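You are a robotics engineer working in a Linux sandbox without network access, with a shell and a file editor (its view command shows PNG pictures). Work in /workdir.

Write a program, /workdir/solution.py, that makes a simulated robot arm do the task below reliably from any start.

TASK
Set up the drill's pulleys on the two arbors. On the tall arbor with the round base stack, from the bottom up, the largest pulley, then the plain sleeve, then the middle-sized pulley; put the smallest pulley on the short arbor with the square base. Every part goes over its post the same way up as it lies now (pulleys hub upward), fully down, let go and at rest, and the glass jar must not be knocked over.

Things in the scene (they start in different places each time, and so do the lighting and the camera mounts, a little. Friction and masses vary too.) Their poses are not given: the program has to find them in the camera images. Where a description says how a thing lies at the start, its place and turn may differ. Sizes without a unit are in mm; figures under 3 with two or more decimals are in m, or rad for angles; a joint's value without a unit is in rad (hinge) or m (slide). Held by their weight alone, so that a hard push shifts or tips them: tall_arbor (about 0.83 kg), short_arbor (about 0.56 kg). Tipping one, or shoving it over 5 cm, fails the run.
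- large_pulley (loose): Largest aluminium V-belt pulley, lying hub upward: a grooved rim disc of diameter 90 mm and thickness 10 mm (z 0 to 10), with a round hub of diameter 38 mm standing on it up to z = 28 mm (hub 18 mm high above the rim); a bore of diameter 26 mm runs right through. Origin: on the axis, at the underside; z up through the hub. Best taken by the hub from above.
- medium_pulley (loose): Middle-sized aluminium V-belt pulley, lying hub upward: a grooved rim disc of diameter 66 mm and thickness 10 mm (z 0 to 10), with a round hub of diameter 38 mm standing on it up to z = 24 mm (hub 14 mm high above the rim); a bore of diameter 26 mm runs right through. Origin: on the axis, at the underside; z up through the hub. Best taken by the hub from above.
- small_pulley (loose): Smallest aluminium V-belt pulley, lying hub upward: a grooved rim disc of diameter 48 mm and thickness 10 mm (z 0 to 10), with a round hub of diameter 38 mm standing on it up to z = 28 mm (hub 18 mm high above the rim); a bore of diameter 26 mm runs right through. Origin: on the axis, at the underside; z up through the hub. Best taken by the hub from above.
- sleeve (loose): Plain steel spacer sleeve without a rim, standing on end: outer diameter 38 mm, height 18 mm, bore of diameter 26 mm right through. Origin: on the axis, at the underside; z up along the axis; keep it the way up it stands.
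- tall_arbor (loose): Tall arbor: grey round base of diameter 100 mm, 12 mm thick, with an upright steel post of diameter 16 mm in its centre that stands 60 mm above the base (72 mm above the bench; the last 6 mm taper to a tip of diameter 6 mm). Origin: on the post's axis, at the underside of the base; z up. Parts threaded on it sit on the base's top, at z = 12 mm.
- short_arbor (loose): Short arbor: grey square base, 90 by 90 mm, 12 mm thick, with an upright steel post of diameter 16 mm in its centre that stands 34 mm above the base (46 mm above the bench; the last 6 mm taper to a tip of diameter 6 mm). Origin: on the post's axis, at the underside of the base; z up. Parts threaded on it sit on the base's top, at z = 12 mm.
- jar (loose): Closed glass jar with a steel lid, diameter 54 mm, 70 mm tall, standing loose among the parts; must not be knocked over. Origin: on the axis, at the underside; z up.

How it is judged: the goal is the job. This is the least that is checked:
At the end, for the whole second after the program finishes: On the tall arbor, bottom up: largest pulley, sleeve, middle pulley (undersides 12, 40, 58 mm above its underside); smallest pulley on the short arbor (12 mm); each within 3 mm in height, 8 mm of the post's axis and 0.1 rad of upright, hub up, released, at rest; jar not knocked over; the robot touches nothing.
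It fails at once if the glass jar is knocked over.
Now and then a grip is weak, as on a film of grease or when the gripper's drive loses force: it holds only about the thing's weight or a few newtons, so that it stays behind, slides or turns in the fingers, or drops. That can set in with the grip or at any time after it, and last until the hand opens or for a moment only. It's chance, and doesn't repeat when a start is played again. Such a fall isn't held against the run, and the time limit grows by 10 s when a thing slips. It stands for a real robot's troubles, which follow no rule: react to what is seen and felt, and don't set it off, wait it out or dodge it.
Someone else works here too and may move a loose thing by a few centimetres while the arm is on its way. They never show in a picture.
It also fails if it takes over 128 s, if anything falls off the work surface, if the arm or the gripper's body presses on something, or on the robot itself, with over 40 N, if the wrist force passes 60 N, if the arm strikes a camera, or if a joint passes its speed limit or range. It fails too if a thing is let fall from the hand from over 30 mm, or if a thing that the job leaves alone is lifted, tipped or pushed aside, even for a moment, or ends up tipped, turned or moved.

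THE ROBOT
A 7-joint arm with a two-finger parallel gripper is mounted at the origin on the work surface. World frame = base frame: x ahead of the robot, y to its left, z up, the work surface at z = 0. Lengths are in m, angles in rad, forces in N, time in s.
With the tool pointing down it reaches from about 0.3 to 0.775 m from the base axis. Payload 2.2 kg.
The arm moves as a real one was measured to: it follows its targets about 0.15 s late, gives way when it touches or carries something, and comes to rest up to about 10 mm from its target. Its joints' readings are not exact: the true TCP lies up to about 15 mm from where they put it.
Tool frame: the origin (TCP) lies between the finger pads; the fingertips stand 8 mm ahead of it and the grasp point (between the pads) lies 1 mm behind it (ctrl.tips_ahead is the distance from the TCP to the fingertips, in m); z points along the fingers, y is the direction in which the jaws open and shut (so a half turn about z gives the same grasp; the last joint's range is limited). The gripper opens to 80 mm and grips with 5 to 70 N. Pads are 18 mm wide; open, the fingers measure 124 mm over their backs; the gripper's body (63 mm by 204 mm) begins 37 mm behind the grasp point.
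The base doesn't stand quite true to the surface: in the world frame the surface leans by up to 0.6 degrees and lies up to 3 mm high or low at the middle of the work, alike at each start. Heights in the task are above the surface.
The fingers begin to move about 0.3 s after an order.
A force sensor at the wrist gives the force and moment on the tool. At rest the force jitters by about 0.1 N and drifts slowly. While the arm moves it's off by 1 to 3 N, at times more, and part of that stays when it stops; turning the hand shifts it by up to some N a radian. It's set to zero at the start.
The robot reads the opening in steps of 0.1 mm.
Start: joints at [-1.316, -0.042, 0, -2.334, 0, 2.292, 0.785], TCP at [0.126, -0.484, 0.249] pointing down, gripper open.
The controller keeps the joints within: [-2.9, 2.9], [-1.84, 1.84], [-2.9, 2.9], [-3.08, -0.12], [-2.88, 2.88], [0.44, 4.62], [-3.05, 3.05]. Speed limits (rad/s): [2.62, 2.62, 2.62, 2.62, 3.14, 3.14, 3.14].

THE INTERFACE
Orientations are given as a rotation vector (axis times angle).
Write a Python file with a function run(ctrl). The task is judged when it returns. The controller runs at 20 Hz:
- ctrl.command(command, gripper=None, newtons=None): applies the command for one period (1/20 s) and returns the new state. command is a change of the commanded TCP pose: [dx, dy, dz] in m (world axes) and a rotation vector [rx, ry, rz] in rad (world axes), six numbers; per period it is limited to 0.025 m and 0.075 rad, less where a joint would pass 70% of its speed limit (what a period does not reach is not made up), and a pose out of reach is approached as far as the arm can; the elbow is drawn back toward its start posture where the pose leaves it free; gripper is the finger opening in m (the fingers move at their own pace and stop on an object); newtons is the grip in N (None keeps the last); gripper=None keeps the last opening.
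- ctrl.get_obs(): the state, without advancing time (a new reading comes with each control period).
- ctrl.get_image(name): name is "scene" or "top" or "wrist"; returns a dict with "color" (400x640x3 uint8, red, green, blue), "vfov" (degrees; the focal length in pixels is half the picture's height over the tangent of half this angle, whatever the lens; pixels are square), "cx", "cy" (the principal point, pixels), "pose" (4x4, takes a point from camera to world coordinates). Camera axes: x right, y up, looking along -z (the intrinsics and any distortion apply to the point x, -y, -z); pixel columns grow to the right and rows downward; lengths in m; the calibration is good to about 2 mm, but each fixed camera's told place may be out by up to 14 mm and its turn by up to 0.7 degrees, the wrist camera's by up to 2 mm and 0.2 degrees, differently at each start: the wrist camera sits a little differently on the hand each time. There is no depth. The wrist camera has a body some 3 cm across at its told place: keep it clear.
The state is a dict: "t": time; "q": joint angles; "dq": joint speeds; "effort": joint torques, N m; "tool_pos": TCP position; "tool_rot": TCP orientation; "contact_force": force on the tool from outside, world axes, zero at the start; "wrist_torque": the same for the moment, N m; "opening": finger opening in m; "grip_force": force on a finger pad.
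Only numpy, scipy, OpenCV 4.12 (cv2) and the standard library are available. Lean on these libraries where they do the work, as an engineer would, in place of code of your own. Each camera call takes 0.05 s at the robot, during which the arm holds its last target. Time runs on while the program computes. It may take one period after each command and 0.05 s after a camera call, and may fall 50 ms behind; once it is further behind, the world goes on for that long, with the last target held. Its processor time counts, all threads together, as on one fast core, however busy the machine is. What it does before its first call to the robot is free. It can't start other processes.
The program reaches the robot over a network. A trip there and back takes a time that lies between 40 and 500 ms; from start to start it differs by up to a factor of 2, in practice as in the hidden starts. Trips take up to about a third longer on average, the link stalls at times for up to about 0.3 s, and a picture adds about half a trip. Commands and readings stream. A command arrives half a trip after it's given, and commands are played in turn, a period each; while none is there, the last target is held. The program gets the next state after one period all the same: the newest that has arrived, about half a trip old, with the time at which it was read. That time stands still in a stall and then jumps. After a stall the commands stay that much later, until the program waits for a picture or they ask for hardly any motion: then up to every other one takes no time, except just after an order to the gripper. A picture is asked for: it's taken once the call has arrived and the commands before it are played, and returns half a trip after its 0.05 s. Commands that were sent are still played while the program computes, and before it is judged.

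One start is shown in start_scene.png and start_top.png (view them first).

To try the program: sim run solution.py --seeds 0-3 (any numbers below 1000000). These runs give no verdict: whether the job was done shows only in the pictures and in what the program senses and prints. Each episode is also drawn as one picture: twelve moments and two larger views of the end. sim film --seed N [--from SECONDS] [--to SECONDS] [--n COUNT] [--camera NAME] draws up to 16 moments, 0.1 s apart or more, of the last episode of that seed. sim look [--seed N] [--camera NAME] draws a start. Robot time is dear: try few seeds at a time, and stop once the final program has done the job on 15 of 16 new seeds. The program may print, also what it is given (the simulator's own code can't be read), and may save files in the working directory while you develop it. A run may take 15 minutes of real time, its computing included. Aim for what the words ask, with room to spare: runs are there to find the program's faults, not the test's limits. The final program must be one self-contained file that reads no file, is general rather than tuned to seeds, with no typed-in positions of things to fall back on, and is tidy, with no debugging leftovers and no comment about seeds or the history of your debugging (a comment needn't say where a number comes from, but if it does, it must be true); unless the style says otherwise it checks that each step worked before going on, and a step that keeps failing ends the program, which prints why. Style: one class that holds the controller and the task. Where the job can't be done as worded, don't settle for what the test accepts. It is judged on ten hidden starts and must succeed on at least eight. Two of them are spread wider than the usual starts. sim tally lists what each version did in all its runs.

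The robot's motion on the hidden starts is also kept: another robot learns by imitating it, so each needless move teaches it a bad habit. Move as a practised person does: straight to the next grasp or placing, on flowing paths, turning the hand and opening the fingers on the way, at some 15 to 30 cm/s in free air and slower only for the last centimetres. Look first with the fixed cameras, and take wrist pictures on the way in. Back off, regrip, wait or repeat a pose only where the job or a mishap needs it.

```bash
cd /workdir; ls -la; sim --help; nproc; python3 -V
```

View /workdir/start_scene.png

View /workdir/start_top.png

```text
total 716
drwxr-xr-x  3 agent agent   4096 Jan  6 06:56 .
drwxr-xr-x 23 root  root    4096 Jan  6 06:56 ..
drwxr-xr-x  2 agent agent   4096 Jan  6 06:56 pics
-rw-r--r--  1 agent agent 373893 Jan  1  1970 start_scene.png
-rw-r--r--  1 agent agent 341718 Jan  1  1970 start_top.png
usage: sim [-h] {run,look,film,tally} ...

positional arguments:
  {run,look,film,tally}

options:
  -h, --help            show this help message and exit
4
Python 3.13.15
```

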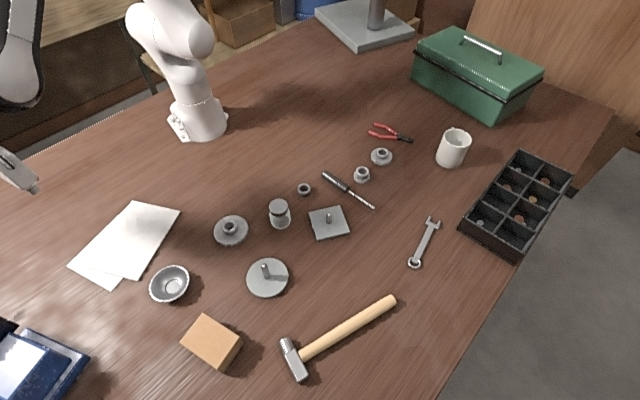

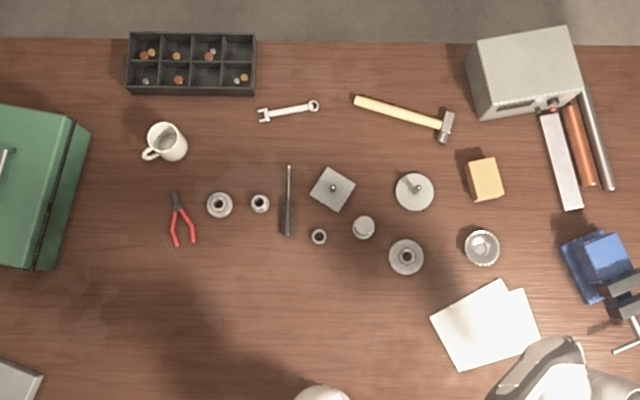

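```bash
cd /workdir; for c in run look film tally; do sim $c --help; done; ls pics; sim tally; python3 -c "import cv2,scipy,numpy;print(cv2.__version__,scipy.__version__,numpy.__version__)"; python3 -c "import matplotlib"
```

```bash
cd /workdir; sim look --seed 1; sim look --seed 1 --camera wrist; ls pics
```

```text
usage: sim run [-h] [--seeds SEEDS] [--film] program

positional arguments:
  program

options:
  -h, --help     show this help message and exit
  --seeds SEEDS
  --film
usage: sim look [-h] [--seed SEED] [--camera CAMERA]

options:
  -h, --help       show this help message and exit
  --seed SEED
  --camera CAMERA
usage: sim film [-h] [--seed SEED] [--from START] [--to STOP] [--n N]
                [--camera CAMERA]

options:
  -h, --help       show this help message and exit
  --seed SEED
  --from START
  --to STOP
  --n N
  --camera CAMERA
usage: sim tally [-h] [program]

positional arguments:
  program

options:
  -h, --help  show this help message and exit
no runs yet
4.12.0 1.16.1 2.3.5
Traceback (most recent call last):
  File "<string>", line 1, in <module>
    import matplotlib
ModuleNotFoundError: No module named 'matplotlib'
```

```text
picture: /workdir/pics/look_1.png
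picture: /workdir/pics/look_2.png
look_1.png
look_2.png
```

View /workdir/pics/look_1.png

View /workdir/pics/look_2.png

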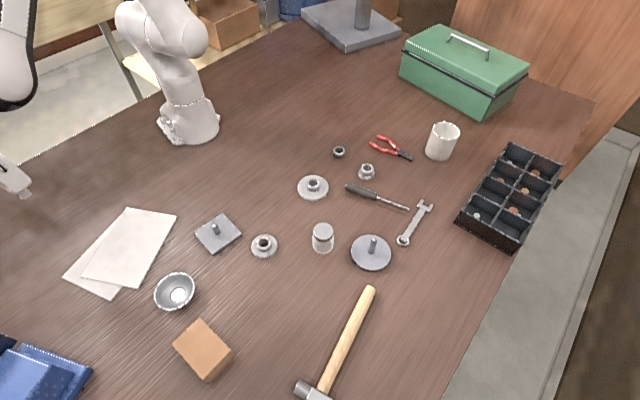

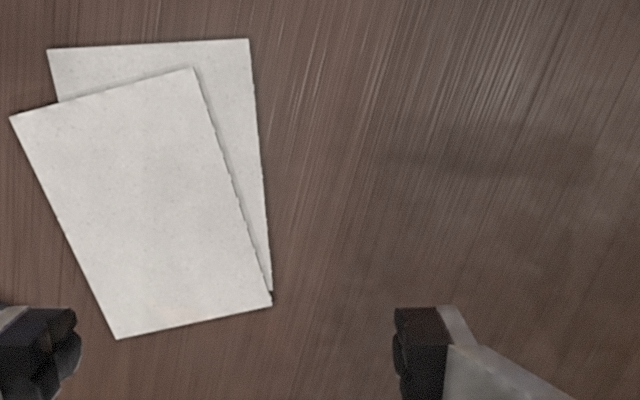

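```bash
cd /workdir; mkdir -p data; cat > cap.py <<'E'
import numpy as np, pickle, time, os
def run(ctrl):
    o=ctrl.get_obs(); print(o, ctrl.tips_ahead, [a for a in dir(ctrl) if a[0]!='_'])
    d={'obs':o}
    for n in ('top','scene','wrist'):
        im=ctrl.get_image(n); d[n]=im
        print(n,{k:v for k,v in im.items() if k!='color'}, ctrl.get_obs()['t'])
    k=len([f for f in os.listdir('data') if f.startswith('s')])
    pickle.dump(d,open('data/s%d_%d.pkl'%(k,os.getpid()),'wb'))
E
sim run cap.py --seeds 0-1; ls data
```

```text
seed 0: ran (1.85 s)
  peaks (forces smoothed over 0.04 s; joint_speed as a share of its limit): {'wrist_N': 0.06, 'joint_speed': 0.0}
  printed:
    {'t': 0.0, 'q': array([-1.31610916e+00, -4.24059227e-02,  1.70906303e-04, -2.33639786e+00,
           -4.61670150e-08,  2.29234905e+00,  7.85417437e-01]), 'dq': array([-1.32394745e-03, -7.09141888e-04, -1.06787697e-03, -3.29632054e-04,
            7.86939569e-04,  2.20980030e-03,  9.69887635e-05]), 'effort': array([ -0.09329816, -26.86821957,  -0.11896825,  21.16148365,
             0.46872095,   2.39427483,   0.04903616]), 'tool_pos': array([ 0.12584221, -0.4830392 ,  0.24859392]), 'tool_rot': array([-2.48492985e+00,  1.92053345e+00,  2.04825157e-03]), 'contact_force': array([0., 0., 0.]), 'wrist_torque': array([-0.00266473, -0.00172365, -0.00400818]), 'grip_force': 0.0, 'opening': 0.08054599999999999} 0.008 ['MotionError', 'command', 'get_image', 'get_obs', 'tips_ahead']
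    top {'vfov': 41.179021697126736, 'cx': 322.6486350864482, 'cy': 199.84541392167765, 'pose': array([[-0.01300153,  0.98788401, -0.15464846,  0.31679174],
           [-0.99988912, -0.01396773, -0.0051627 , -0.01271478],
           [-0.00726024,  0.15456419,  0.98795607,  1.39768612],
           [ 0.        ,  0.        ,  0.        ,  1.        ]])} 0.1417
    scene {'vfov': 61.96795432982024, 'cx': 317.49614591172633, 'cy': 199.77489473855653, 'pose': array([[ 0.751851  , -0.53938954,  0.37918201,  0.86313603],
           [ 0.65929334,  0.60872787, -0.44134191, -0.40031925],
           [ 0.00723655,  0.58181553,  0.81328859,  0.78917344],
           [ 0.        ,  0.        ,  0.        ,  1.        ]])} 0.325
    wrist {'vfov': 50.746396979167706, 'cx': 316.5127222230388, 'cy': 191.64526084763912, 'pose': array([[-9.68097806e-01,  2.38010024e-01,  7.83445394e-02,
             1.22666073e-01],
           [-2.50571454e-01, -9.20511807e-01, -2.99786525e-01,
            -5.51758639e-01],
           [ 7.64875501e-04, -3.09853582e-01,  9.50783978e-01,
             3.32055495e-01],
           [ 0.00000000e+00,  0.00000000e+00,  0.00000000e+00,
             1.00000000e+00]])} 0.5083
seed 1: ran (1.87 s)
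  peaks (forces smoothed over 0.04 s; joint_speed as a share of its limit): {'wrist_N': 0.06, 'joint_speed': 0.0}
  printed:
    {'t': 0.0, 'q': array([-1.31609795e+00, -4.23956526e-02,  1.55278038e-04, -2.33640901e+00,
            3.11949210e-06,  2.29237869e+00,  7.85395287e-01]), 'dq': array([-0.00112746, -0.00021014,  0.00149566,  0.00083277,  0.0009556 ,
            0.00118989,  0.00048194]), 'effort': array([ -0.0919534 , -26.85821335,  -0.1141579 ,  21.17339494,
             0.47763437,   2.39811792,   0.04887949]), 'tool_pos': array([ 0.12584067, -0.48304053,  0.24858659]), 'tool_rot': array([-2.48494695e+00,  1.92051560e+00,  2.03510505e-03]), 'contact_force': array([0., 0., 0.]), 'wrist_torque': array([ 0.00395531, -0.00904958,  0.00267741]), 'grip_force': 0.0, 'opening': 0.08054599999999999} 0.008 ['MotionError', 'command', 'get_image', 'get_obs', 'tips_ahead']
    top {'vfov': 41.179021697126736, 'cx': 322.6486350864482, 'cy': 199.84541392167765, 'pose': array([[-1.96503800e-02,  9.86536373e-01, -1.62357157e-01,
             2.89385228e-01],
           [-9.99647883e-01, -2.22827069e-02, -1.44079887e-02,
             7.62859030e-04],
           [-1.78317618e-02,  1.62016866e-01,  9.86626861e-01,
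             1.41248720e+00],
           [ 0.00000000e+00,  0.00000000e+00,  0.00000000e+00,
             1.00000000e+00]])} 0.1417
    scene {'vfov': 61.96795432982024, 'cx': 317.49614591172633, 'cy': 199.77489473855653, 'pose': array([[ 0.76675195, -0.51378472,  0.38485933,  0.86941001],
           [ 0.64176973,  0.59956201, -0.47818094, -0.41903752],
           [ 0.01493503,  0.61363724,  0.78944682,  0.74299283],
           [ 0.        ,  0.        ,  0.        ,  1.        ]])} 0.3333
    wrist {'vfov': 50.746396979167706, 'cx': 316.5127222230388, 'cy': 191.64526084763912, 'pose': array([[-9.68097869e-01,  2.38009752e-01,  7.83445812e-02,
             1.22667161e-01],
           [-2.50571208e-01, -9.20511848e-01, -2.99786604e-01,
            -5.51758330e-01],
           [ 7.64979948e-04, -3.09853669e-01,  9.50783949e-01,
             3.32053326e-01],
           [ 0.00000000e+00,  0.00000000e+00,  0.00000000e+00,
             1.00000000e+00]])} 0.525
2 run
s0_1022.pkl
s1_1021.pkl
```

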